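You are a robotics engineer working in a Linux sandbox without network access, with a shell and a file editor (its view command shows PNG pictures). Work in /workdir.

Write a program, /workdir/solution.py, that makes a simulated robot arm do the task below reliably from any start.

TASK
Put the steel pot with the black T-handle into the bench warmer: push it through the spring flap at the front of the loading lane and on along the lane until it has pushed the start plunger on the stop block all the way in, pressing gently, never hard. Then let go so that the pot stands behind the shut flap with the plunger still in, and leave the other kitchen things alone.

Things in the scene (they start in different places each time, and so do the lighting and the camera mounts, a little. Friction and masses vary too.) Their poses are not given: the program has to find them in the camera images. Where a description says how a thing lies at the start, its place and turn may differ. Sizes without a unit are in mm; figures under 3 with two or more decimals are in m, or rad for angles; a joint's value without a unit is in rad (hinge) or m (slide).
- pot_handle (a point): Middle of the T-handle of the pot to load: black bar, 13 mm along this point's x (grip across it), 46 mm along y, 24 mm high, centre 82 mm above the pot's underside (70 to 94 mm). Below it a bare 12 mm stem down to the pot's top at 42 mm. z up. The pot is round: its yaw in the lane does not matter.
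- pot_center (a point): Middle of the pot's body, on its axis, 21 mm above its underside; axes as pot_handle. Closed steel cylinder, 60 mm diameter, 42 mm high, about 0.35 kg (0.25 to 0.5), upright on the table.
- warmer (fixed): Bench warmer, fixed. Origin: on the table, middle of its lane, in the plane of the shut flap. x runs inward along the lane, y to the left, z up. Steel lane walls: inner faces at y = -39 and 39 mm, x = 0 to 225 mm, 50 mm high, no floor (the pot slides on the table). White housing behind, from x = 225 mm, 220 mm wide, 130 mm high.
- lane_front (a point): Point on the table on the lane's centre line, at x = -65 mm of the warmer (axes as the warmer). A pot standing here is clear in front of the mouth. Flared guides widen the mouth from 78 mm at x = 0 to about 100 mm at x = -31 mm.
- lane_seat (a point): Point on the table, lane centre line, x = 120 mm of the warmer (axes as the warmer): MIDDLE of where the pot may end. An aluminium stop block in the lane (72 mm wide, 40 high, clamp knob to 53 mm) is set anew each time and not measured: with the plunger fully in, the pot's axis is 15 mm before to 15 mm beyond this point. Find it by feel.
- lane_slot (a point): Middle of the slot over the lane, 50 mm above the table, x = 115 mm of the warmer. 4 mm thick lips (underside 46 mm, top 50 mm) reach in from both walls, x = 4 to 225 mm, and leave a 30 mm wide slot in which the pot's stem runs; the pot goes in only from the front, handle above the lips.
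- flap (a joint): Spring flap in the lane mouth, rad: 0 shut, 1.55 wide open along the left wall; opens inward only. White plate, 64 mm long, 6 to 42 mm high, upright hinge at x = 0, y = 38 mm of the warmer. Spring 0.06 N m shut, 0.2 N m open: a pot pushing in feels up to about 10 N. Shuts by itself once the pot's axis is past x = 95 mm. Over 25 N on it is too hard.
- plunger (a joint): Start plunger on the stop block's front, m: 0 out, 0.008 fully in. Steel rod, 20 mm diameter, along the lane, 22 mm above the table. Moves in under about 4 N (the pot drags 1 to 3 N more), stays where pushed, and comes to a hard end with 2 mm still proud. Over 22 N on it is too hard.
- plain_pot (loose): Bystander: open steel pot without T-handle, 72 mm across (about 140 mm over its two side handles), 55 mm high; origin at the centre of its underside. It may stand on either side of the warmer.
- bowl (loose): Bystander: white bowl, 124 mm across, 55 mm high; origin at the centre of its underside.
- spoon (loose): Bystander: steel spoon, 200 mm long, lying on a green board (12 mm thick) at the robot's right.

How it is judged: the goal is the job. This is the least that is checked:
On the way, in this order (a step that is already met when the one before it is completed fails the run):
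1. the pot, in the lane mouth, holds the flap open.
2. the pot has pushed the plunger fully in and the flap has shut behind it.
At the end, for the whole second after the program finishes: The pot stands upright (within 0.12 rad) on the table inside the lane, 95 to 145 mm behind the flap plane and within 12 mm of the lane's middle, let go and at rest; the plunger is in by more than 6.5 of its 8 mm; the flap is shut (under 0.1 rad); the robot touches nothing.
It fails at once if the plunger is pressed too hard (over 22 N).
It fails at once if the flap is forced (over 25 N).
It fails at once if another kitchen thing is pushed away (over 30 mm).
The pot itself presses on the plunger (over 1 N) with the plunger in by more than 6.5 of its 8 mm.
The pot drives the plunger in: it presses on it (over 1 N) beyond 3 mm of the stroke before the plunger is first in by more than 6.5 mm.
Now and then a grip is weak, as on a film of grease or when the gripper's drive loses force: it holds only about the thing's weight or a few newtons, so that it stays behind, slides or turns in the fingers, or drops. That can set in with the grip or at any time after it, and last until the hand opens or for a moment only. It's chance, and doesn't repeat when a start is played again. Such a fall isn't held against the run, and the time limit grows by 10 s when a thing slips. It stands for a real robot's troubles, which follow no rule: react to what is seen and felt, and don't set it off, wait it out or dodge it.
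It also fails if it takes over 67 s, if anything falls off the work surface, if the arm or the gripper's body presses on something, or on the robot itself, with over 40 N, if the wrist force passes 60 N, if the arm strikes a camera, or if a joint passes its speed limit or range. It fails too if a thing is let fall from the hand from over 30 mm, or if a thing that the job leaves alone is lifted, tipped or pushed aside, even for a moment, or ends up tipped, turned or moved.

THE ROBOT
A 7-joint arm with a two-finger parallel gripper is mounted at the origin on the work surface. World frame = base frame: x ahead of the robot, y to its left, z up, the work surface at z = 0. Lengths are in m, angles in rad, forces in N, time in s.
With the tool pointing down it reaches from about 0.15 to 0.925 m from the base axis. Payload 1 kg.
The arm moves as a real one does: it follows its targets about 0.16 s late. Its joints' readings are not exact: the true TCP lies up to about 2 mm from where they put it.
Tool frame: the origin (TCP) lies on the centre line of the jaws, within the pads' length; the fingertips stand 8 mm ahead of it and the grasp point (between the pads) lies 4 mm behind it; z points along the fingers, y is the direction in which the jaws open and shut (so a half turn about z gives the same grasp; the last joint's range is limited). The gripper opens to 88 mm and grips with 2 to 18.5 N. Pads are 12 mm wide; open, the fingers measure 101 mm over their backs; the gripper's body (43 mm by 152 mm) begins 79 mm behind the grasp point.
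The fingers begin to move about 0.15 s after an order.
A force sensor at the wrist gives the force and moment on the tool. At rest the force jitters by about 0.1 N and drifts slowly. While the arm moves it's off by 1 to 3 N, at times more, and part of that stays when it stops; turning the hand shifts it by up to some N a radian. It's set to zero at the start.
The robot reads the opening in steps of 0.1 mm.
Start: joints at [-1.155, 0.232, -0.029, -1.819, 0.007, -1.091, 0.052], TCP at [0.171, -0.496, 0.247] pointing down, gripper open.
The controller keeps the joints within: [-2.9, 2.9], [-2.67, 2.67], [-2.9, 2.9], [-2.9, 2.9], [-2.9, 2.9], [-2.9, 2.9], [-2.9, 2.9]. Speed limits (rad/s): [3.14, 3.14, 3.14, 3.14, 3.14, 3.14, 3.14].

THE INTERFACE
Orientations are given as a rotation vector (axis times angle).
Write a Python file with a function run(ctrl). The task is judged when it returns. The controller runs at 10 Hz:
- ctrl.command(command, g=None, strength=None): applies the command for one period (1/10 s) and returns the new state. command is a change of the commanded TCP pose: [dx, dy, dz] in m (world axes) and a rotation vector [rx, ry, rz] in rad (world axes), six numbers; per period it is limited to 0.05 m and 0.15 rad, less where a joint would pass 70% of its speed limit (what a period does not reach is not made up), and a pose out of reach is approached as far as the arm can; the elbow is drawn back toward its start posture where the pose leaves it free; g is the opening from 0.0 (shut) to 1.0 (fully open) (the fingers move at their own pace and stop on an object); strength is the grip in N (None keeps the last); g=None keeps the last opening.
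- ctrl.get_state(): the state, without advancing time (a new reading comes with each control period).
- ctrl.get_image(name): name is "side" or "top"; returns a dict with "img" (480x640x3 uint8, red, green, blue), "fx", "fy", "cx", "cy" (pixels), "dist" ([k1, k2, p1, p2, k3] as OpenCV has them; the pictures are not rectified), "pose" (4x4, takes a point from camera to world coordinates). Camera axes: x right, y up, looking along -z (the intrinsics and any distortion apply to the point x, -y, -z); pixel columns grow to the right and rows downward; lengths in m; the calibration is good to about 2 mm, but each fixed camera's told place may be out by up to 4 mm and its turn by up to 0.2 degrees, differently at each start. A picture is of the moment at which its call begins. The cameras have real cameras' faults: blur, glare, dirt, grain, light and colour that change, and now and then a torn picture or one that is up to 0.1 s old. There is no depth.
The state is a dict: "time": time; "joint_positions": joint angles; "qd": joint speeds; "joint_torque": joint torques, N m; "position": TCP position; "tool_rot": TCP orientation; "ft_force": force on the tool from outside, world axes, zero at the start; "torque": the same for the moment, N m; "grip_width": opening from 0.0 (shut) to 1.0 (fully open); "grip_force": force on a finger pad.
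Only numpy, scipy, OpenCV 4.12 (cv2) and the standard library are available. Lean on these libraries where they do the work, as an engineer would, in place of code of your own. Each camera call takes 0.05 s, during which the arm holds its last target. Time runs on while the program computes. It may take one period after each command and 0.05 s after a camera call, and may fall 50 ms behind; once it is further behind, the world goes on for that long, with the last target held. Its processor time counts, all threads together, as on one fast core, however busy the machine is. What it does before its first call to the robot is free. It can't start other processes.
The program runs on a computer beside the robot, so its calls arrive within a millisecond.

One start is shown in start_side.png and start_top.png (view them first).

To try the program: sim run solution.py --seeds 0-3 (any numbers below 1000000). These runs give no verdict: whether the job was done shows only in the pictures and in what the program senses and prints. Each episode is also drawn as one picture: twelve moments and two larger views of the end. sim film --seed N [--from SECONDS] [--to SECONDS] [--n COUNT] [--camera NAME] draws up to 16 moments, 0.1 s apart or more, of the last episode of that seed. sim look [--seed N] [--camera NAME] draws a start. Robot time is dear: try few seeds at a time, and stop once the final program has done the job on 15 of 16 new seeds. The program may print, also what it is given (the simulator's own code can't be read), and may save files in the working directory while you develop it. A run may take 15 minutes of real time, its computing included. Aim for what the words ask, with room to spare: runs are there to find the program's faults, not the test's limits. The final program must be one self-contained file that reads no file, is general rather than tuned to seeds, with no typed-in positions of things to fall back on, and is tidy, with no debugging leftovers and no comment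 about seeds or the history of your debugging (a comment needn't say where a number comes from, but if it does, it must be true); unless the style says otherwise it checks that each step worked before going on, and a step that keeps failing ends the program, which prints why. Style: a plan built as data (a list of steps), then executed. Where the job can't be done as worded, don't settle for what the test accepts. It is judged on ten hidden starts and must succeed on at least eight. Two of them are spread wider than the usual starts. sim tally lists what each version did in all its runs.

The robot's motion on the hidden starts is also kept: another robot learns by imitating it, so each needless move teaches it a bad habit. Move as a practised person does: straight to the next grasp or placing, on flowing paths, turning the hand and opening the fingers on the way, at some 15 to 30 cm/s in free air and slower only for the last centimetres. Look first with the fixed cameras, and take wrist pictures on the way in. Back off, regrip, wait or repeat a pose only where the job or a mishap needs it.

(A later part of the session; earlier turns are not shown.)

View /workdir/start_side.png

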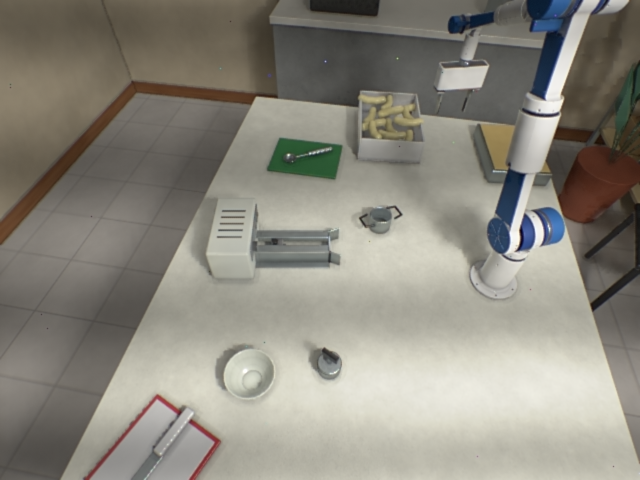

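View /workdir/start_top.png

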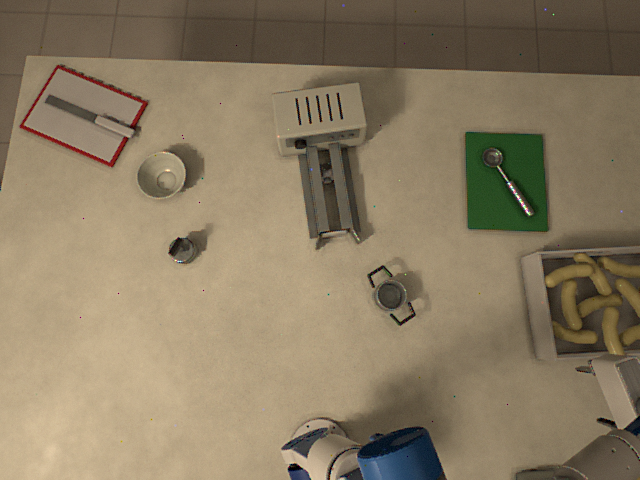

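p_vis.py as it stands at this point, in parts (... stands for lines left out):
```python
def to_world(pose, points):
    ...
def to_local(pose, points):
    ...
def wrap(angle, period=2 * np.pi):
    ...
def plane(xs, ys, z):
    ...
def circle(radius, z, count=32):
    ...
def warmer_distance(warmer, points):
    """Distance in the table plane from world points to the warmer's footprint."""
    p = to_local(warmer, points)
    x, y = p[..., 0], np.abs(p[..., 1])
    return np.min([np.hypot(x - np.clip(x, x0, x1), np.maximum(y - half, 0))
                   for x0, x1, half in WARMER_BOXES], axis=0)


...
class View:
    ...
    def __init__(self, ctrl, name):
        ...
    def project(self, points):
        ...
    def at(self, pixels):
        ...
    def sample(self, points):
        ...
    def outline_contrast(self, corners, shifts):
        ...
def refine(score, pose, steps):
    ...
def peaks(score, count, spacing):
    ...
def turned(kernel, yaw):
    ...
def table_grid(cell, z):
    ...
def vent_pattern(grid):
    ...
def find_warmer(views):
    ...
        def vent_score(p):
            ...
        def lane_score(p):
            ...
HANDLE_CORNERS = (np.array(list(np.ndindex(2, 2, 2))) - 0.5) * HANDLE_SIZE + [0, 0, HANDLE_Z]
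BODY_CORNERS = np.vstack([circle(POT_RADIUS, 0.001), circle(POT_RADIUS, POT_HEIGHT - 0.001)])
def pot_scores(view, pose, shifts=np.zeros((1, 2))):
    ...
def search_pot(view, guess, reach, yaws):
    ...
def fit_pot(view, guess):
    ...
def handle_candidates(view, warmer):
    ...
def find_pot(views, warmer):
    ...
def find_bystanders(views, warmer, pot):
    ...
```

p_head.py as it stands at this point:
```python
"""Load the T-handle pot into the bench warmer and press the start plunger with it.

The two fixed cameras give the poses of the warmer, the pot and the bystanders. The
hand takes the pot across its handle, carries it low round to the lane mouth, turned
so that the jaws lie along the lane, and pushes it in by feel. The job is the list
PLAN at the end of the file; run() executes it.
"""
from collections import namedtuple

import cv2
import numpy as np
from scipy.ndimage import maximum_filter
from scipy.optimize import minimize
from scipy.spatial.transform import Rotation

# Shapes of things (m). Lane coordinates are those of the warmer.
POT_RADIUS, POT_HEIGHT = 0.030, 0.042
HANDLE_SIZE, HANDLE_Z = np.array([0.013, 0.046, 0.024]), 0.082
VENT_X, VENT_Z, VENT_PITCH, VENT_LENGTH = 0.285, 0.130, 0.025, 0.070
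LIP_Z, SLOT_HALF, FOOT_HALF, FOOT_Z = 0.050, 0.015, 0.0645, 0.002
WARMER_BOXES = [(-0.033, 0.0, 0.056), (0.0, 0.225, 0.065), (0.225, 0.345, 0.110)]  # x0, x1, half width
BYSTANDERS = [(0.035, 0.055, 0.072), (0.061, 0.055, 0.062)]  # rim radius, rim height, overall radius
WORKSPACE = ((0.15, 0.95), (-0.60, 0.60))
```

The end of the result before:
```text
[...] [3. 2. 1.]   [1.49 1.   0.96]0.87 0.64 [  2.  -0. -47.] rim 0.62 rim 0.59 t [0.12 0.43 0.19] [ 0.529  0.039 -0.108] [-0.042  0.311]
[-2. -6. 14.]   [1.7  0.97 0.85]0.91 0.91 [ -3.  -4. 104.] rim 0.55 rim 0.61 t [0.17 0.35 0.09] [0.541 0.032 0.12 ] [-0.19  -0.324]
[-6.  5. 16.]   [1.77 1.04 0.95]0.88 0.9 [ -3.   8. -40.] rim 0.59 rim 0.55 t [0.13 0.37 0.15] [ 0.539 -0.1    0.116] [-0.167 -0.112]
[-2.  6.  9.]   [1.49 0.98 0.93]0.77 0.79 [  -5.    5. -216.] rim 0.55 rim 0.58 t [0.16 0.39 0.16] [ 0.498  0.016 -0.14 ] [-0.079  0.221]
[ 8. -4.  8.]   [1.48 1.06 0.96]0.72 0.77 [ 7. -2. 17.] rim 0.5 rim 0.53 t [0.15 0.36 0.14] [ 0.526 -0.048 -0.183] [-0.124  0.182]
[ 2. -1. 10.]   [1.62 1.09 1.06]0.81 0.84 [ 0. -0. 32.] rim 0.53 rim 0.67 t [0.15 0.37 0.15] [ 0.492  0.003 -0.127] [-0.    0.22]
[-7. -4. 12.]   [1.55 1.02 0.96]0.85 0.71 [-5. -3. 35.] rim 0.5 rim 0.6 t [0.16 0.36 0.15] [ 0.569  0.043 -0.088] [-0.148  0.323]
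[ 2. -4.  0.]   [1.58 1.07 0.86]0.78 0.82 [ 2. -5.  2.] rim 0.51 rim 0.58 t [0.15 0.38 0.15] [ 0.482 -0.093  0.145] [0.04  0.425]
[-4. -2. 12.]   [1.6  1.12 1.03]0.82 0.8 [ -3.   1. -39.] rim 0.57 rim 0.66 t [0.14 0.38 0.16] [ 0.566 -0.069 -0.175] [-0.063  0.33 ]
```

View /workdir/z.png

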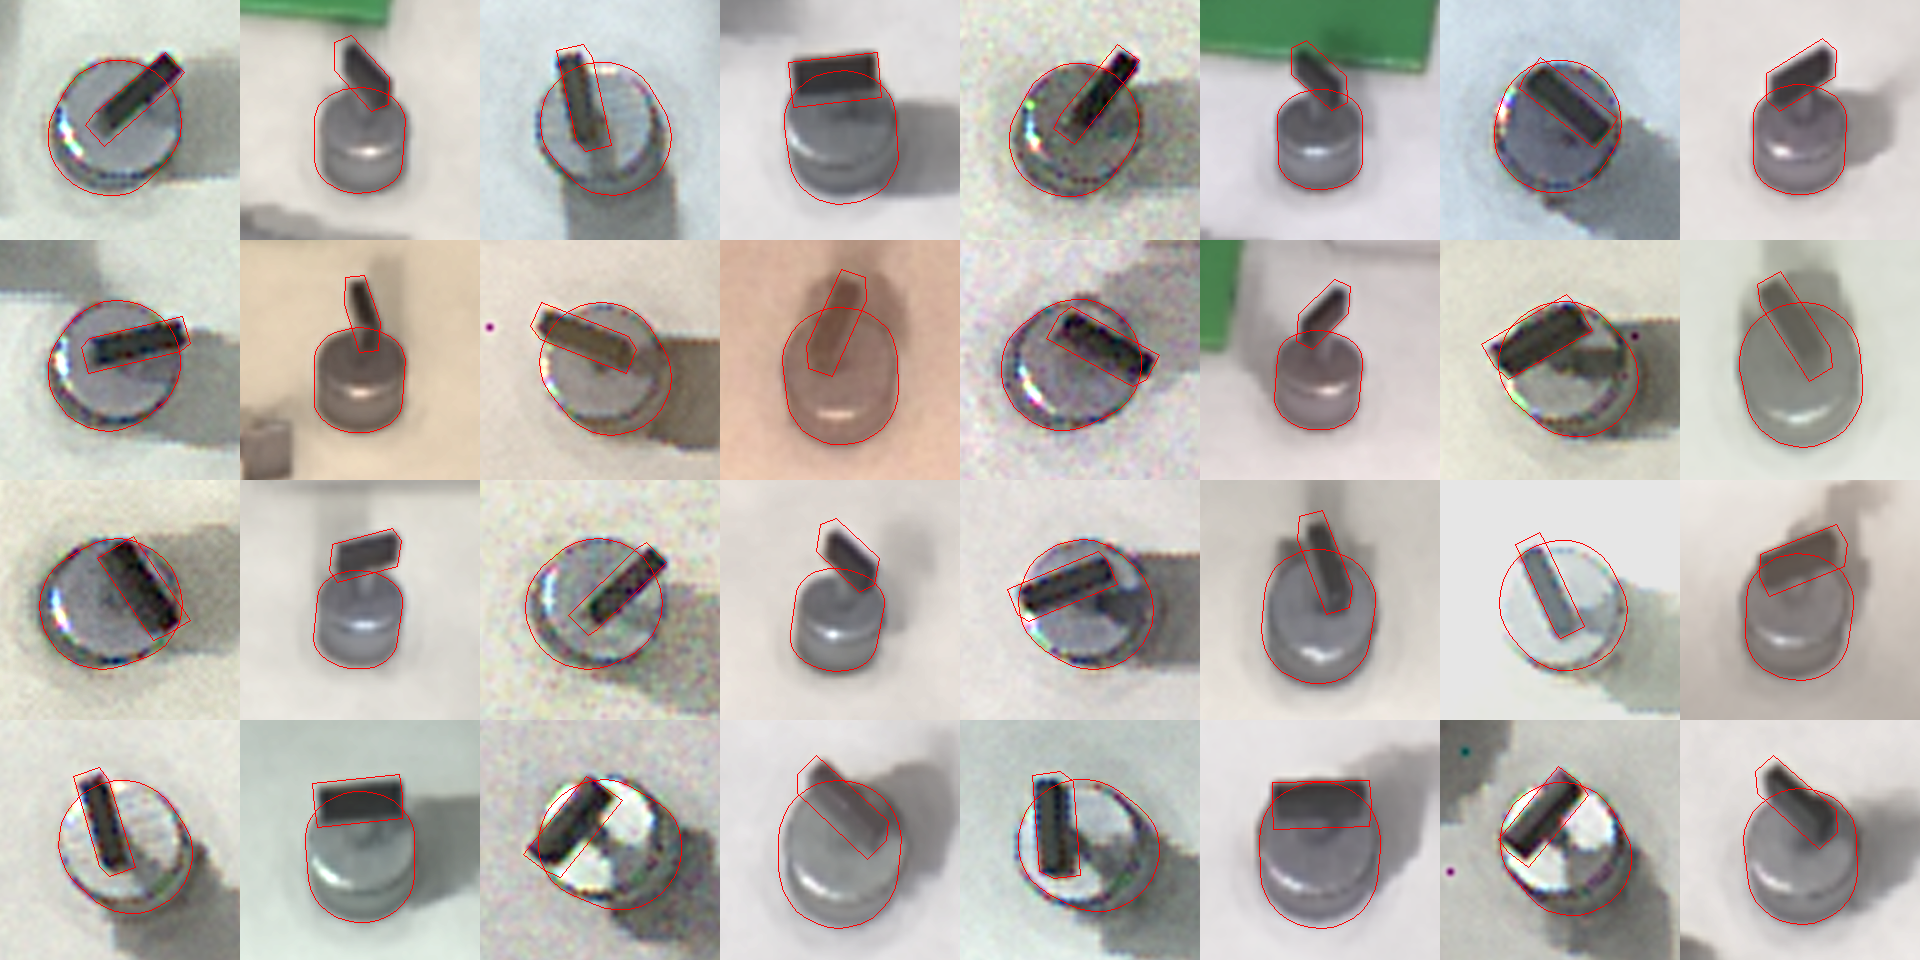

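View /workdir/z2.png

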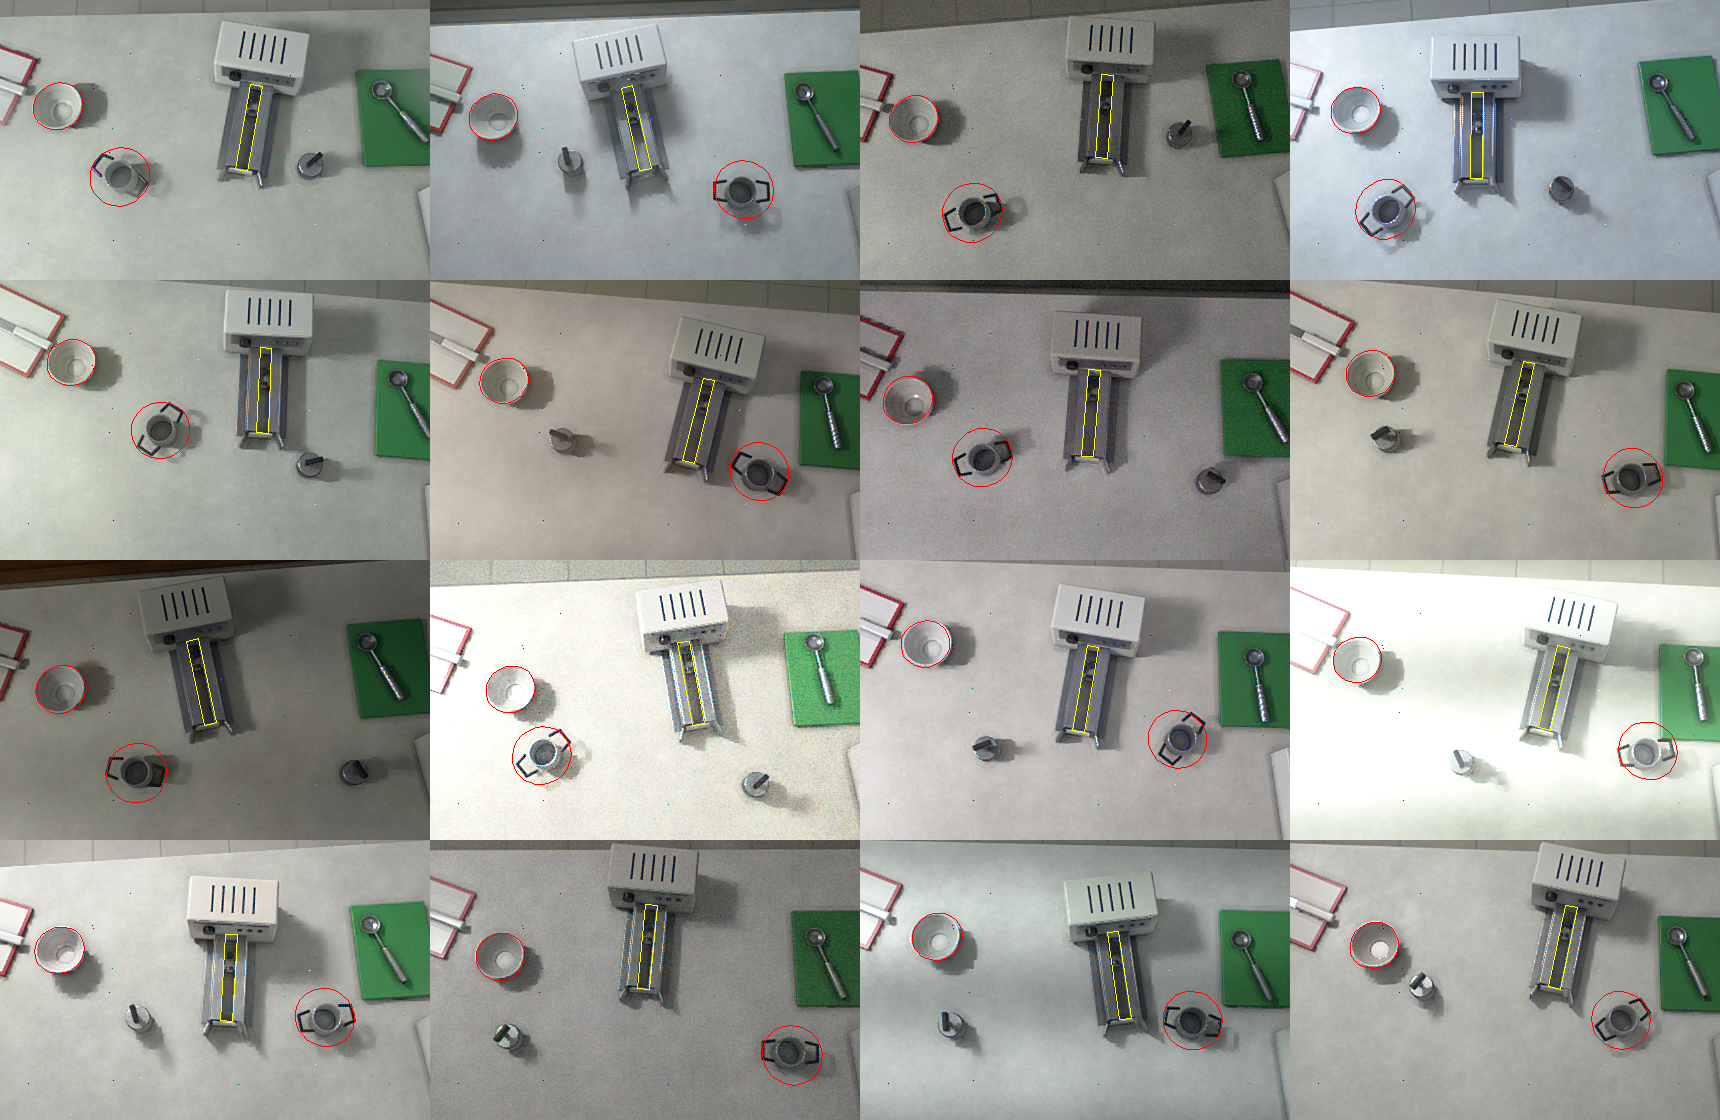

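```bash
cd /workdir; sed -i 's/0.0645, 0.002/0.0645, 0.0/; s/^WARMER_BOXES.*/WARMER_BOXES = [(-0.033, 0.0, 0.039, 0.056), (0.0, 0.225, 0.0, 0.065), (0.225, 0.345, 0.0, 0.110)]  # x, |y| ranges/; s/^from scipy.ndimage/from scipy.interpolate import BPoly\nfrom scipy.ndimage/' p_head.py
python3 - <<'E'
s=open('p_vis.py').read()
s=s.replace("""np.maximum(y - half, 0))
                   for x0, x1, half in""","""y - np.clip(y, y0, y1))
                   for x0, x1, y0, y1 in""")
open('p_vis.py','w').write(s)
E
cat >> p_head.py <<'E'
POT_SEEN, RIM_SEEN = 0.58, 0.35  # least match scores

# The hand.
PERIOD = 0.1
GRASP_Z = HANDLE_Z - 0.005  # TCP height with the pads on the whole side of the handle
FULL_OPENING, GRIP = 0.088, 18.5
E
cat > p_mot.py <<'E'


# ---------------------------------------------------------------- motion

def hand_rotation(yaw):
    """Tool pointing down, with the jaws opening along the given yaw."""
    c, s = np.cos(yaw), np.sin(yaw)
    return Rotation.from_matrix([[-s, c, 0], [c, s, 0], [0, 0, -1]])


def bezier(controls):
    return BPoly(np.array(controls, float)[:, None], [0, 1])(np.linspace(0, 1, 120))


class Arm:
    def __init__(self, ctrl):
        self.ctrl, self.state = ctrl, ctrl.get_state()
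        self.target = np.array(self.state["position"])
        self.rotation = Rotation.from_rotvec(self.state["tool_rot"])
        jaws = self.rotation.apply([0, 1, 0])
        self.yaw = np.arctan2(jaws[1], jaws[0])

    position = property(lambda self: np.array(self.state["position"]))
    force = property(lambda self: np.array(self.state["ft_force"]))
    width = property(lambda self: self.state["grip_width"] * FULL_OPENING)

    def tick(self, target=None, yaw=None, opening=None):
        target = self.target if target is None else np.array(target)
        self.yaw = self.yaw if yaw is None else yaw
        rotation = hand_rotation(self.yaw)
        change = np.r_[target - self.target, (rotation * self.rotation.inv()).as_rotvec()]
        self.state = self.ctrl.command(change, None if opening is None else opening / FULL_OPENING, GRIP)
        self.target, self.rotation = target, rotation

    def wrist_angle(self, position, yaw):
        """About where the last joint would be with the hand there."""
        swing = np.arctan2(position[1], position[0]) - np.arctan2(self.target[1], self.target[0])
        return self.state["joint_positions"][6] - (yaw - self.yaw - swing)

    def glide(self, path, yaw, speed, end_speed=0.0, opening=None):
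        """Follow a path smoothly, turning the hand on the way; yields the share done each period."""
        steps = np.diff(path, axis=0)
        lengths = np.maximum(np.linalg.norm(steps, axis=1), 1e-9)
        bend = np.linalg.norm(np.gradient(steps / lengths[:, None], axis=0), axis=1) / lengths
        v = np.r_[0, np.clip(np.sqrt(0.5 / (bend[1:] + 1e-6)), 0.04, speed), end_speed]
        for i, length in enumerate(lengths):
            v[i + 1] = min(v[i + 1], np.sqrt(v[i] ** 2 + 2 * 0.6 * length))
        for i, length in reversed(list(enumerate(lengths))):
            v[i] = min(v[i], np.sqrt(v[i + 1] ** 2 + 2 * 0.35 * length))
        times = np.r_[0, np.cumsum(2 * lengths / (v[1:] + v[:-1]))]
        start_yaw = self.yaw
        count = int(np.ceil(max(times[-1], 1.4 * abs(yaw - start_yaw)) / PERIOD))
        for share in np.arange(1, count + 1) / count:
            u = min(share / 0.85, 1)
            self.tick([np.interp(share * times[-1], times, axis) for axis in path.T],
                      start_yaw + (yaw - start_yaw) * u * u * (3 - 2 * u), opening)
            yield share
E
cat > p_exp.py <<'E'
def run(ctrl):
    arm=Arm(ctrl); V=[View(ctrl,'top'),View(ctrl,'side')]
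    w=find_warmer(V);p=find_pot(V,w); ctrl.note=('w',w,p)
    g=np.array([p[0],p[1],GRASP_Z]); E=to_world(w,[-.05,-.003,GRASP_Z+.0005])
    opts=[]
    for k in(-2,-1,0,1,2):
        a=wrap(p[2],np.pi)+k*np.pi; b=a+wrap(w[2]-a,np.pi)
        if max(abs(arm.wrist_angle(g,a)),abs(arm.wrist_angle(E,b)))<2.7: opts.append((abs(a-arm.yaw),a,b))
    _,a,b=min(opts); print(a,b,arm.wrist_angle(g,a),arm.wrist_angle(E,b))
    s=arm.target
    for _ in arm.glide(bezier([s,[*(s+g)[:2]/2,.22],g+[0,0,.14],g+[0,0,.08],g]),a,.3,opening=.045):pass
    arm.tick();print(arm.state['joint_positions'][6])
    for _ in range(8): arm.tick(opening=0)
    l=to_local(w,g); up=np.array([0,0,.025])
    via=to_world(w,[-.13,l[1]*.6,GRASP_Z+.025])
    for _ in arm.glide(bezier([g,g+up,g+up,via,to_world(w,[-.12,-.003,GRASP_Z+.005]),E]),b,.22,.05):pass
    print(arm.state['joint_positions'][6])
    x=-.05
    while x<.15:
        x+=.005 if x<.085 else .0015
        arm.tick(to_world(w,[x,-.003,GRASP_Z+.0005]))
        f=to_local([0,0,w[2]],arm.force)
        if -f[0]>(16 if x<.09 else 11):break
    for _ in range(4):arm.tick()
    for _ in range(6):arm.tick(opening=.04)
    for _ in arm.glide(bezier([arm.target,arm.target+[0,0,.06]]),b,.2):pass
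E
cat > p_log.py <<'E'

_run=run
def run(ctrl):
    import pickle,os,time
    class W:
        note=None
        def __init__(s): s.log=[];s.imgs=[]
        def get_state(s): return ctrl.get_state()
        def get_image(s,n):
            r=ctrl.get_image(n); s.imgs.append((n,r)); return r
        def command(s,c,g=None,strength=None):
            r=ctrl.command(c,g,strength); s.log.append((np.array(c),g,r)); return r
    w=W()
    try: _run(w)
    finally:
        pickle.dump((w.log,w.imgs),open('logs/%d.pkl'%(time.time()*1e3),'wb'))
E
cat > show.py <<'E'
import sys,pickle,glob,numpy as np
exec(open('p_head.py').read()+open('p_vis.py').read())
def load(f):
    log,imgs=pickle.load(open(f,'rb'))
    class C:
        it=iter(imgs)
        def get_image(s,n): return next(s.it)[1]
    c=C();V=[View(c,'top'),View(c,'side')];return log,imgs,find_warmer(V)
if __name__=='__main__':
  f=sorted(glob.glob('logs/*.pkl'))[int(sys.argv[1])];log,imgs,w=load(f);print(f,w)
  t0=float(sys.argv[2]) if len(sys.argv)>2 else 0;t1=float(sys.argv[3]) if len(sys.argv)>3 else 99
  cmd=log[0][2]['position'].copy();r=[0,0,w[2]]
  for c,g,s in log:
    cmd+=c[:3]
    if t0<=s['time']<=t1: print('%5.1f'%s['time'],'cmd %6.1f %6.1f %5.1f'%tuple(to_local(w,cmd)*1e3),'pos %6.1f %6.1f %5.1f'%tuple(to_local(w,s['position'])*1e3),'F %5.1f %5.1f %5.1f'%tuple(to_local(r,s['ft_force'])),'T %5.2f %5.2f %5.2f'%tuple(to_local(r,s['torque'])),'w %.1f g %.1f'%(s['grip_width']*88,s['grip_force']))
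E
mkdir -p logs; cat p_head.py p_vis.py p_mot.py p_exp.py p_log.py > exp.py; sim run exp.py --seeds 0; python3 show.py -1; ls pics
```

```text
seed 0: ran (15.07 s, 0.28 s of it while the program computed)
  peaks (forces smoothed over 0.04 s; joint_speed as a share of its limit): {'wrist_N': 17.57, 'joint_speed': 0.34}
  printed:
    -2.452339536120584 -3.3336870169620854 0.5605164704637778 1.7473918820591745
    0.6538788090210885
    1.7143810971970335
seed 0 drawn, picture: /workdir/pics/film_17_0.png
1 run
logs/1799223640098.pkl [ 0.52032244 -0.03841657 -0.19209436]
  0.7 cmd -252.5 -512.2 245.3 pos -255.6 -515.7 245.8 F  -0.5   0.0   0.2 T  0.00  0.02 -0.01 w 88.0 g 0.0
  0.8 cmd -248.0 -506.8 244.5 pos -254.1 -514.4 245.5 F  -1.0  -0.2   0.4 T -0.00  0.02  0.01 w 83.9 g 0.0
  0.9 cmd -238.8 -496.1 243.0 pos -250.1 -509.6 245.0 F  -0.3  -0.3  -0.4 T -0.03  0.01  0.00 w 67.8 g 0.0
  1.0 cmd -225.9 -480.9 241.0 pos -242.3 -500.7 243.9 F  -1.3  -0.8  -0.6 T -0.01  0.01  0.00 w 50.3 g 0.0
  1.1 cmd -209.3 -461.3 238.4 pos -230.6 -487.3 242.3 F  -0.8   0.9   0.3 T -0.03  0.02  0.01 w 45.7 g 0.0
  1.2 cmd -190.4 -439.1 235.7 pos -215.4 -469.8 240.1 F   0.1  -1.1   0.1 T -0.03  0.02  0.00 w 45.1 g 0.0
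  1.3 cmd -171.4 -416.9 232.9 pos -197.8 -449.3 237.6 F  -1.0  -0.3  -0.0 T -0.01  0.00 -0.01 w 45.1 g 0.0
  1.4 cmd -152.5 -394.6 230.1 pos -179.2 -427.5 234.9 F  -0.7   1.7  -1.4 T  0.02  0.02  0.00 w 45.1 g 0.0
  1.5 cmd -133.6 -372.4 227.2 pos -160.3 -405.3 232.2 F  -0.2   0.4   0.4 T  0.00  0.01 -0.01 w 44.9 g 0.0
  1.6 cmd -114.7 -350.1 224.1 pos -141.5 -383.1 229.4 F  -1.0   0.4  -0.3 T -0.00  0.00  0.01 w 44.9 g 0.0
  1.7 cmd  -95.8 -327.9 220.6 pos -122.6 -360.8 227.2 F  -0.5  -0.8  -0.1 T -0.00  0.03 -0.01 w 44.9 g 0.0
  1.8 cmd  -76.9 -305.8 216.7 pos -103.8 -338.7 224.4 F  -1.1   1.4  -0.6 T  0.01  0.01  0.00 w 44.9 g 0.0
  1.9 cmd  -58.1 -283.7 212.1 pos  -85.8 -316.0 220.0 F   0.1  -0.1   0.1 T  0.00  0.02  0.00 w 44.9 g 0.0
  2.0 cmd  -39.4 -261.7 206.6 pos  -67.7 -293.8 215.3 F  -0.2  -1.2  -0.0 T -0.01  0.03  0.01 w 44.9 g 0.0
  2.1 cmd  -20.9 -240.0 199.6 pos  -49.0 -271.9 210.3 F  -0.3  -0.1  -0.4 T -0.01  0.03  0.02 w 44.9 g 0.0
  2.2 cmd   -3.1 -219.1 190.7 pos  -30.4 -250.2 204.0 F  -1.9  -0.2   0.1 T -0.01  0.01  0.01 w 44.9 g 0.0
  2.3 cmd   12.2 -201.1 179.9 pos  -12.5 -229.1 196.0 F   0.6   1.2   0.8 T  0.00  0.03 -0.01 w 44.9 g 0.0
  2.4 cmd   24.3 -186.8 167.2 pos    3.7 -210.0 186.1 F  -1.4  -0.6   0.1 T  0.02  0.01 -0.00 w 44.9 g 0.0
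  2.5 cmd   33.0 -176.6 152.9 pos   17.1 -193.9 174.3 F  -1.2   0.5  -0.2 T  0.02  0.01  0.02 w 44.9 g 0.0
  2.6 cmd   38.8 -169.8 136.5 pos   27.8 -181.7 160.6 F  -0.9  -0.3   0.5 T -0.01  0.01  0.01 w 44.9 g 0.0
  2.7 cmd   42.0 -166.1 118.8 pos   36.0 -172.3 144.9 F  -0.2   0.7  -0.5 T  0.03  0.01  0.01 w 44.9 g 0.0
  2.8 cmd   43.1 -164.8 103.8 pos   41.5 -167.6 128.6 F   0.5   0.8  -1.7 T  0.00  0.01  0.01 w 44.9 g 0.0
  2.9 cmd   43.4 -164.4  92.1 pos   43.5 -165.0 112.8 F  -0.0  -0.5  -0.3 T  0.01  0.01  0.01 w 44.9 g 0.0
  3.0 cmd   43.5 -164.3  83.8 pos   43.8 -164.5  99.4 F  -0.2  -0.2  -0.0 T -0.01  0.02  0.01 w 44.9 g 0.0
  3.1 cmd   43.5 -164.3  79.1 pos   43.6 -164.7  89.5 F  -0.4   0.8   0.3 T  0.01  0.02  0.01 w 44.9 g 0.0
  3.2 cmd   43.5 -164.3  77.0 pos   43.6 -164.9  83.1 F  -0.7  -0.3  -0.8 T -0.00  0.02  0.01 w 44.9 g 0.0
  3.3 cmd   43.5 -164.3  77.0 pos   43.7 -164.9  79.7 F  -0.4   0.1   0.1 T -0.02  0.02 -0.01 w 44.9 g 0.0
  3.4 cmd   43.5 -164.3  77.0 pos   43.5 -164.9  78.4 F  -0.8  -0.4  -0.1 T -0.01  0.02  0.00 w 44.9 g 0.0
  3.5 cmd   43.5 -164.3  77.0 pos   43.1 -164.8  77.9 F  -0.6   0.0   0.0 T  0.01  0.03 -0.01 w 40.9 g 0.0
  3.6 cmd   43.5 -164.3  77.0 pos   42.6 -164.7  77.5 F  -0.8  -0.1  -0.1 T  0.01  0.04  0.01 w 24.8 g 0.0
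  3.7 cmd   43.5 -164.3  77.0 pos   42.8 -164.8  77.4 F  -0.7   0.2  -1.7 T  0.03 -0.02 -0.01 w 12.9 g 18.5
  3.8 cmd   43.5 -164.3  77.0 pos   42.9 -164.8  77.4 F  -1.2  -0.1  -0.4 T -0.01  0.11  0.01 w 12.9 g 18.5
  3.9 cmd   43.5 -164.3  77.0 pos   43.1 -164.8  77.4 F  -0.8  -0.2  -1.0 T -0.01  0.08  0.01 w 12.9 g 18.5
  4.0 cmd   43.5 -164.3  77.0 pos   43.2 -164.7  77.4 F  -0.8  -0.2  -1.2 T -0.00  0.07 -0.00 w 12.9 g 18.5
  4.1 cmd   43.5 -164.3  77.0 pos   43.3 -164.7  77.4 F  -0.9  -0.1  -1.6 T -0.00  0.05  0.02 w 12.9 g 18.5
  4.2 cmd   43.5 -164.3  79.9 pos   43.3 -164.6  77.5 F  -0.6  -0.1  -2.7 T  0.01  0.01  0.00 w 12.9 g 18.5
  4.3 cmd   42.1 -163.8  86.9 pos   42.7 -164.4  78.5 F  -0.1  -0.1  -2.7 T -0.00  0.01  0.00 w 12.9 g 18.5
  4.4 cmd   36.8 -161.4  92.2 pos   41.7 -164.0  83.2 F  -1.2   0.5  -3.0 T -0.01 -0.01  0.00 w 12.9 g 18.5
  4.5 cmd   25.5 -155.9  95.8 pos   39.8 -162.7  90.1 F   0.7   0.8  -3.4 T -0.02 -0.09  0.00 w 12.9 g 18.5
  4.6 cmd    9.1 -146.9  97.7 pos   31.4 -158.4  94.9 F  -0.0   0.1  -3.3 T -0.02  0.01  0.00 w 12.9 g 18.5
  4.7 cmd   -9.2 -135.6  98.3 pos   17.5 -151.0  97.5 F   0.3  -1.8  -2.9 T -0.03 -0.02  0.02 w 12.9 g 18.5
  4.8 cmd  -26.8 -123.3  97.9 pos    0.7 -140.9  98.8 F  -0.8  -1.5  -2.3 T -0.01  0.00  0.01 w 12.9 g 18.5
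  4.9 cmd  -43.6 -109.8  97.0 pos  -16.7 -129.1  99.1 F   0.2  -1.3  -2.8 T -0.00  0.00 -0.01 w 12.9 g 18.5
  5.0 cmd  -59.1  -95.0  95.6 pos  -33.7 -116.0  98.6 F   0.5  -1.0  -2.7 T -0.02  0.02 -0.00 w 12.9 g 18.5
  5.1 cmd  -72.9  -78.6  93.5 pos  -49.6 -101.8  97.5 F   0.3  -1.1  -4.6 T -0.02  0.02 -0.02 w 12.9 g 18.5
  5.2 cmd  -83.5  -61.2  91.0 pos  -64.0  -86.1  95.8 F   0.1  -2.9  -4.0 T -0.01  0.03 -0.01 w 12.9 g 18.5
  5.3 cmd  -89.0  -45.0  88.3 pos  -75.8  -69.4  93.5 F   0.3  -1.4  -3.1 T  0.00  0.04  0.00 w 12.9 g 18.5
  5.4 cmd  -89.5  -31.2  85.6 pos  -83.5  -53.1  91.0 F  -0.3   0.4  -2.7 T  0.03  0.04  0.00 w 12.9 g 18.5
  5.5 cmd  -85.5  -19.8  83.1 pos  -86.2  -38.4  89.1 F  -0.2  -0.1  -2.4 T  0.02  0.05 -0.00 w 12.9 g 18.5
  5.6 cmd  -77.4  -10.9  80.9 pos  -85.7  -26.1  86.5 F  -0.7  -0.0  -2.1 T  0.02  0.06  0.00 w 12.9 g 18.5
  5.7 cmd  -66.1   -5.3  79.0 pos  -80.2  -16.8  84.0 F   1.0   0.4  -2.0 T  0.04  0.01 -0.01 w 12.9 g 18.5
  5.8 cmd  -56.5   -3.3  78.0 pos  -70.4  -10.6  82.1 F   0.8  -0.8  -2.3 T  0.02 -0.00 -0.01 w 12.9 g 18.5
  5.9 cmd  -49.9   -3.0  77.5 pos  -60.6   -6.1  80.3 F   1.3  -0.6  -2.1 T  0.02 -0.05  0.01 w 12.9 g 18.5
  6.0 cmd  -44.9   -3.0  77.5 pos  -53.1   -3.7  79.0 F   1.1  -0.4  -2.2 T  0.02 -0.02 -0.00 w 12.9 g 18.5
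  6.1 cmd  -39.9   -3.0  77.5 pos  -47.5   -3.3  78.5 F   0.4   0.5  -2.5 T  0.00 -0.01  0.01 w 12.9 g 18.5
  6.2 cmd  -34.9   -3.0  77.5 pos  -42.3   -3.4  78.3 F   0.2  -0.3  -2.0 T  0.01 -0.02  0.00 w 12.9 g 18.5
  6.3 cmd  -29.9   -3.0  77.5 pos  -37.2   -3.5  78.3 F  -0.1  -0.3  -2.7 T -0.00 -0.02  0.01 w 12.9 g 18.5
  6.4 cmd  -24.9   -3.0  77.5 pos  -32.7   -3.6  78.2 F  -1.3   0.1  -2.6 T  0.02  0.40 -0.01 w 12.9 g 18.5
  6.5 cmd  -19.9   -3.0  77.5 pos  -28.9   -3.7  77.6 F  -2.2   0.1  -2.0 T  0.01  0.44  0.01 w 12.9 g 18.5
  6.6 cmd  -14.9   -3.0  77.5 pos  -24.0   -3.6  77.5 F  -3.7  -0.4  -1.4 T -0.00  0.75  0.02 w 12.9 g 18.5
  6.7 cmd   -9.9   -3.0  77.5 pos  -19.1   -4.0  77.6 F  -3.3  -0.7  -1.3 T -0.13  0.84  0.02 w 12.9 g 18.5
  6.8 cmd   -4.9   -3.0  77.5 pos  -13.7   -4.4  77.6 F  -3.4  -1.8  -2.8 T -0.28  0.80  0.02 w 12.9 g 18.5
  6.9 cmd    0.1   -3.0  77.5 pos   -9.1   -5.1  77.6 F  -4.9  -2.6   0.1 T -0.48  1.18  0.04 w 12.9 g 18.5
  7.0 cmd    5.1   -3.0  77.5 pos   -4.0   -5.8  77.6 F  -4.2  -3.0  -1.2 T -0.61  1.02  0.03 w 12.9 g 18.5
  7.1 cmd   10.1   -3.0  77.5 pos    1.5   -6.3  77.7 F  -3.4  -3.3  -2.2 T -0.70  0.81  0.00 w 12.9 g 18.5
  7.2 cmd   15.1   -3.0  77.5 pos    6.7   -6.6  77.7 F  -4.2  -3.8  -2.1 T -0.89  0.91  0.04 w 12.9 g 18.5
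  7.3 cmd   20.1   -3.0  77.5 pos   11.6   -7.2  77.7 F  -3.3  -4.6  -3.2 T -0.97  0.82  0.04 w 12.9 g 18.5
  7.4 cmd   25.1   -3.0  77.5 pos   17.2   -7.3  77.8 F  -2.0  -4.1  -2.9 T -0.92  0.68  0.03 w 12.9 g 18.5
  7.5 cmd   30.1   -3.0  77.5 pos   22.9   -7.1  78.1 F  -2.1  -3.8  -2.9 T -0.86  0.54  0.03 w 12.9 g 18.5
  7.6 cmd   35.1   -3.0  77.5 pos   28.4   -6.1  78.3 F  -1.2  -3.4  -3.4 T -0.85  0.44  0.01 w 12.9 g 18.5
  7.7 cmd   40.1   -3.0  77.5 pos   33.6   -4.8  78.5 F  -1.8  -3.7  -3.0 T -0.80  0.37  0.02 w 12.9 g 18.5
  7.8 cmd   45.1   -3.0  77.5 pos   38.6   -4.1  78.5 F  -1.3  -3.6  -2.8 T -0.83  0.36  0.04 w 12.9 g 18.5
  7.9 cmd   50.1   -3.0  77.5 pos   43.3   -4.1  78.4 F  -1.0  -3.3  -2.5 T -0.86  0.34  0.04 w 12.9 g 18.5
  8.0 cmd   55.1   -3.0  77.5 pos   48.4   -3.6  78.4 F  -1.4  -4.0  -3.0 T -0.80  0.27  0.03 w 12.9 g 18.5
  8.1 cmd   60.1   -3.0  77.5 pos   53.4   -3.2  78.4 F  -0.7  -2.6  -2.9 T -0.74  0.26  0.04 w 12.9 g 18.5
  8.2 cmd   65.1   -3.0  77.5 pos   58.4   -3.0  78.4 F  -1.1  -2.8  -2.6 T -0.70  0.23  0.02 w 12.9 g 18.5
  8.3 cmd   70.1   -3.0  77.5 pos   63.5   -2.9  78.4 F   0.5  -3.0  -3.0 T -0.70  0.02  0.01 w 12.9 g 18.5
  8.4 cmd   75.1   -3.0  77.5 pos   69.0   -3.0  78.7 F   0.5  -3.9  -3.0 T -0.70  0.00  0.01 w 12.9 g 18.5
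  8.5 cmd   80.1   -3.0  77.5 pos   73.7   -3.2  78.6 F   0.0  -3.4  -2.3 T -0.67 -0.01  0.03 w 12.9 g 18.5
  8.6 cmd   85.1   -3.0  77.5 pos   79.5   -3.4  78.9 F   2.0  -3.6  -3.3 T -0.73 -0.30  0.03 w 12.9 g 18.5
  8.7 cmd   86.6   -3.0  77.5 pos   84.5   -3.0  79.2 F   0.7  -0.3  -2.9 T  0.13 -0.00 -0.00 w 12.9 g 18.5
  8.8 cmd   88.1   -3.0  77.5 pos   85.2    0.0  77.9 F   1.5   0.3  -3.0 T  0.04 -0.01  0.00 w 12.9 g 18.5
  8.9 cmd   89.6   -3.0  77.5 pos   86.7   -0.6  77.7 F   0.4  -0.3  -3.4 T  0.00 -0.01  0.01 w 12.9 g 18.5
  9.0 cmd   91.1   -3.0  77.5 pos   88.6   -1.8  78.0 F   0.6  -0.8  -2.3 T -0.01 -0.00  0.00 w 12.9 g 18.5
  9.1 cmd   92.6   -3.0  77.5 pos   90.3   -2.6  78.2 F   0.4  -0.6  -2.5 T -0.02  0.01 -0.01 w 12.9 g 18.5
  9.2 cmd   94.1   -3.0  77.5 pos   91.9   -2.9  78.2 F   0.4  -0.3  -2.6 T -0.00 -0.02  0.01 w 12.9 g 18.5
  9.3 cmd   95.6   -3.0  77.5 pos   93.4   -3.2  78.2 F   0.5   0.0  -2.3 T -0.02 -0.01  0.01 w 12.9 g 18.5
  9.4 cmd   97.1   -3.0  77.5 pos   95.0   -3.3  78.2 F   0.7   0.0  -2.6 T  0.00 -0.02  0.01 w 12.9 g 18.5
  9.5 cmd   98.6   -3.0  77.5 pos   96.5   -3.4  78.2 F   0.7  -0.2  -2.5 T -0.01 -0.02  0.00 w 12.9 g 18.5
  9.6 cmd  100.1   -3.0  77.5 pos   98.0   -3.4  78.2 F   0.7  -0.2  -3.0 T  0.01 -0.01  0.00 w 12.9 g 18.5
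  9.7 cmd  101.6   -3.0  77.5 pos   99.5   -3.4  78.2 F   0.7  -0.7  -2.4 T -0.01 -0.02  0.00 w 12.9 g 18.5
  9.8 cmd  103.1   -3.0  77.5 pos  101.0   -3.4  78.2 F   0.4  -0.3  -2.7 T -0.00 -0.02  0.00 w 12.9 g 18.5
  9.9 cmd  104.6   -3.0  77.5 pos  102.5   -3.4  78.2 F   0.3  -0.1  -2.7 T -0.00 -0.02  0.00 w 12.9 g 18.5
 10.0 cmd  106.1   -3.0  77.5 pos  104.0   -3.4  78.2 F  -0.1  -0.2  -2.6 T -0.02 -0.03  0.01 w 12.9 g 18.5
 10.1 cmd  107.6   -3.0  77.5 pos  105.5   -3.4  78.2 F   0.2   0.1  -2.6 T -0.01 -0.01 -0.01 w 12.9 g 18.5
 10.2 cmd  109.1   -3.0  77.5 pos  107.0   -3.4  78.2 F   0.5   0.2  -2.6 T  0.01 -0.01  0.01 w 12.9 g 18.5
 10.3 cmd  110.6   -3.0  77.5 pos  108.5   -3.4  78.2 F   0.3  -0.6  -2.6 T -0.00 -0.02  0.01 w 12.9 g 18.5
 10.4 cmd  112.1   -3.0  77.5 pos  110.0   -3.4  78.2 F   0.6  -0.3  -2.7 T -0.01 -0.03 -0.01 w 12.9 g 18.5
 10.5 cmd  113.6   -3.0  77.5 pos  111.5   -3.4  78.2 F   0.8  -0.1  -2.5 T  0.00 -0.02 -0.00 w 12.9 g 18.5
 10.6 cmd  115.1   -3.0  77.5 pos  113.0   -3.4  78.2 F   0.3  -0.3  -2.5 T  0.01 -0.02 -0.00 w 12.9 g 18.5
 10.7 cmd  116.6   -3.0  77.5 pos  114.5   -3.4  78.2 F   0.7  -0.2  -2.2 T  0.00 -0.01  0.00 w 12.9 g 18.5
 10.8 cmd  118.1   -3.0  77.5 pos  116.0   -3.4  78.2 F   0.2  -0.4  -2.5 T  0.00 -0.00 -0.01 w 12.9 g 18.5
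 10.9 cmd  119.6   -3.0  77.5 pos  117.5   -3.4  78.2 F   0.4  -0.2  -2.5 T -0.00 -0.01  0.01 w 12.9 g 18.5
 11.0 cmd  121.1   -3.0  77.5 pos  119.0   -3.4  78.2 F   0.7  -0.4  -2.7 T  0.00 -0.02 -0.00 w 12.9 g 18.5
 11.1 cmd  122.6   -3.0  77.5 pos  120.2   -3.4  78.2 F  -0.6  -0.0  -2.9 T  0.01  0.20  0.01 w 12.9 g 18.5
 11.2 cmd  124.1   -3.0  77.5 pos  120.5   -3.5  77.6 F  -2.7  -0.2  -2.6 T  0.01  0.56  0.01 w 12.9 g 18.5
 11.3 cmd  125.6   -3.0  77.5 pos  121.2   -3.5  77.5 F  -4.9  -0.1  -0.3 T  0.02  1.04  0.01 w 12.9 g 18.5
 11.4 cmd  127.1   -3.0  77.5 pos  123.0   -3.5  77.5 F  -4.5  -0.6  -1.1 T  0.02  1.05 -0.00 w 12.9 g 18.5
 11.5 cmd  128.6   -3.0  77.5 pos  125.0   -3.5  77.5 F  -4.1  -0.2  -2.4 T -0.01  1.06 -0.00 w 12.9 g 18.5
 11.6 cmd  130.1   -3.0  77.5 pos  126.9   -3.5  77.5 F  -4.1  -0.1  -1.9 T  0.00  1.03  0.00 w 12.9 g 18.5
 11.7 cmd  131.6   -3.0  77.5 pos  128.7   -3.5  77.5 F  -4.0  -0.7  -2.0 T -0.00  1.07 -0.02 w 12.9 g 18.6
 11.8 cmd  133.1   -3.0  77.5 pos  129.1   -3.5  77.7 F  -7.4  -0.1   1.4 T  0.03  1.72 -0.01 w 12.9 g 18.6
 11.9 cmd  134.6   -3.0  77.5 pos  129.5   -3.6  77.8 F -10.0  -0.3   3.3 T  0.02  2.18 -0.01 w 12.9 g 18.7
 12.0 cmd  136.1   -3.0  77.5 pos  129.9   -3.6  77.9 F -11.8  -0.2   5.6 T  0.03  2.66 -0.01 w 13.0 g 18.8
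 12.1 cmd  136.1   -3.0  77.5 pos  130.3   -3.6  78.1 F -14.1   0.4   7.8 T  0.04  3.06 -0.01 w 13.0 g 18.9
 12.2 cmd  136.1   -3.0  77.5 pos  130.6   -3.6  78.2 F -14.4  -0.1   8.3 T  0.03  3.13 -0.02 w 13.1 g 19.0
 12.3 cmd  136.1   -3.0  77.5 pos  130.6   -3.6  78.2 F -14.5  -0.1   8.3 T  0.05  3.17  0.00 w 13.1 g 19.0
 12.4 cmd  136.1   -3.0  77.5 pos  132.0   -3.6  78.2 F  -7.3   0.2   2.2 T -0.01  1.77 -0.01 w 13.5 g 18.5
 12.5 cmd  136.1   -3.0  77.5 pos  132.9   -3.6  78.1 F -10.4  -0.0   3.5 T -0.00  2.16 -0.02 w 13.8 g 18.5
 12.6 cmd  136.1   -3.0  77.5 pos  134.6   -3.6  78.2 F  -3.7   0.5  -2.0 T -0.03  0.75 -0.02 w 17.8 g 2.2
 12.7 cmd  136.1   -3.0  77.5 pos  139.2   -3.3  80.0 F  -0.4  -0.3  -1.0 T -0.02  0.13 -0.01 w 33.6 g 0.5
 12.8 cmd  136.1   -3.0  77.5 pos  140.0   -3.3  80.5 F   0.3  -0.0  -0.3 T  0.01 -0.01 -0.02 w 39.2 g 0.0
 12.9 cmd  136.1   -3.0  77.5 pos  139.8   -3.3  80.4 F   0.5   0.2   0.1 T -0.00 -0.01 -0.01 w 39.9 g 0.0
 13.0 cmd  136.1   -3.0  77.5 pos  138.8   -3.3  79.9 F   1.0  -0.2   0.2 T -0.01 -0.02  0.01 w 40.0 g 0.0
 13.1 cmd  136.1   -3.0  80.0 pos  137.6   -3.4  79.3 F   1.1   0.1  -0.2 T  0.00 -0.04  0.00 w 40.0 g 0.0
 13.2 cmd  136.1   -3.0  87.7 pos  136.4   -3.5  79.5 F   0.6   0.0  -0.0 T -0.01 -0.03 -0.00 w 40.0 g 0.0
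 13.3 cmd  136.1   -3.0 100.4 pos  134.7   -3.7  84.0 F  -0.1   0.2  -1.5 T -0.01 -0.01 -0.01 w 40.0 g 0.0
 13.4 cmd  136.1   -3.0 113.7 pos  135.0   -3.7  94.7 F   0.5   0.7  -0.8 T  0.01 -0.00 -0.01 w 40.0 g 0.0
 13.5 cmd  136.1   -3.0 124.1 pos  136.0   -3.6 108.1 F  -0.4   0.1   0.6 T -0.00 -0.03  0.00 w 40.0 g 0.0
 13.6 cmd  136.1   -3.0 131.6 pos  136.5   -3.5 119.8 F   0.7  -0.3  -0.5 T -0.01 -0.02 -0.01 w 40.0 g 0.0
 13.7 cmd  136.1   -3.0 136.0 pos  136.5   -3.5 128.5 F   0.8   0.2   0.3 T -0.00 -0.02  0.00 w 40.0 g 0.0
 13.8 cmd  136.1   -3.0 137.5 pos  136.4   -3.4 134.1 F   0.6  -0.3   0.5 T -0.01 -0.03 -0.00 w 40.0 g 0.0
film_17_0.png
```

View /workdir/pics/film_17_0.png

```bash
cd /workdir; sim film --seed 0 --from 6 --to 13.5 --n 12 --camera side; sim film --seed 0 --camera foo; sim tally
```

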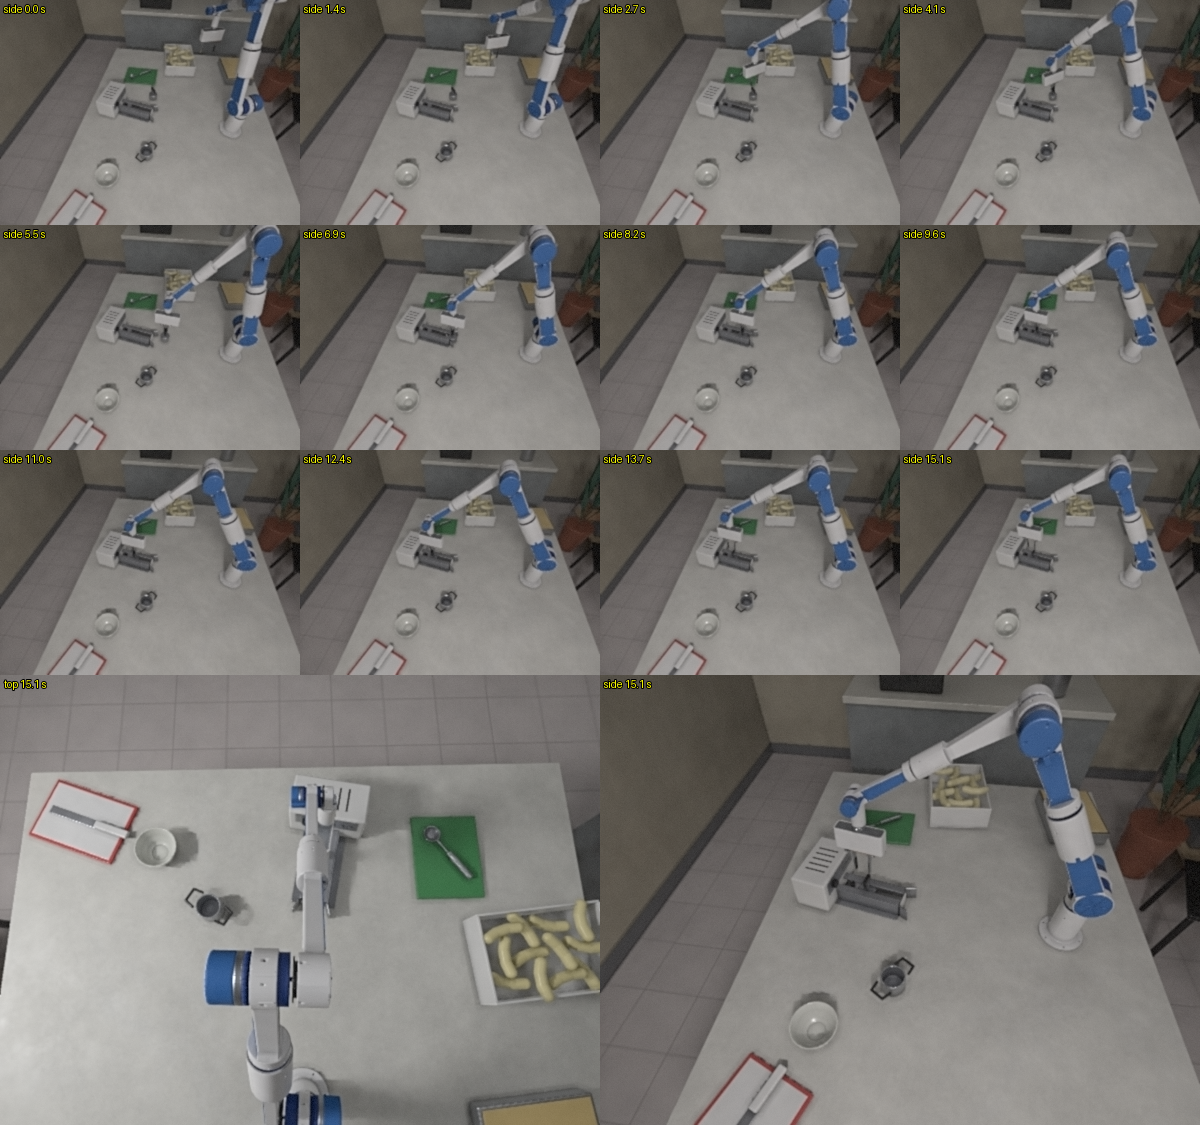

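```text
picture: /workdir/pics/part_0_0.png
version 1, grab.py: 2 runs, on seeds 0-1; peak wrist force 0 N, highest fall 0 mm, largest shift of a thing to be left alone 0 mm
version 2, grab.py: 14 runs, on seeds 2-15; peak wrist force 0 N, highest fall 0 mm, largest shift of a thing to be left alone 0 mm
version 3, exp.py: 1 runs, on seeds 0; peak wrist force 18 N, highest fall 0 mm, largest shift of a thing to be left alone 0 mm
The program as it stands hasn't run.
refused: cameras: side, top
```

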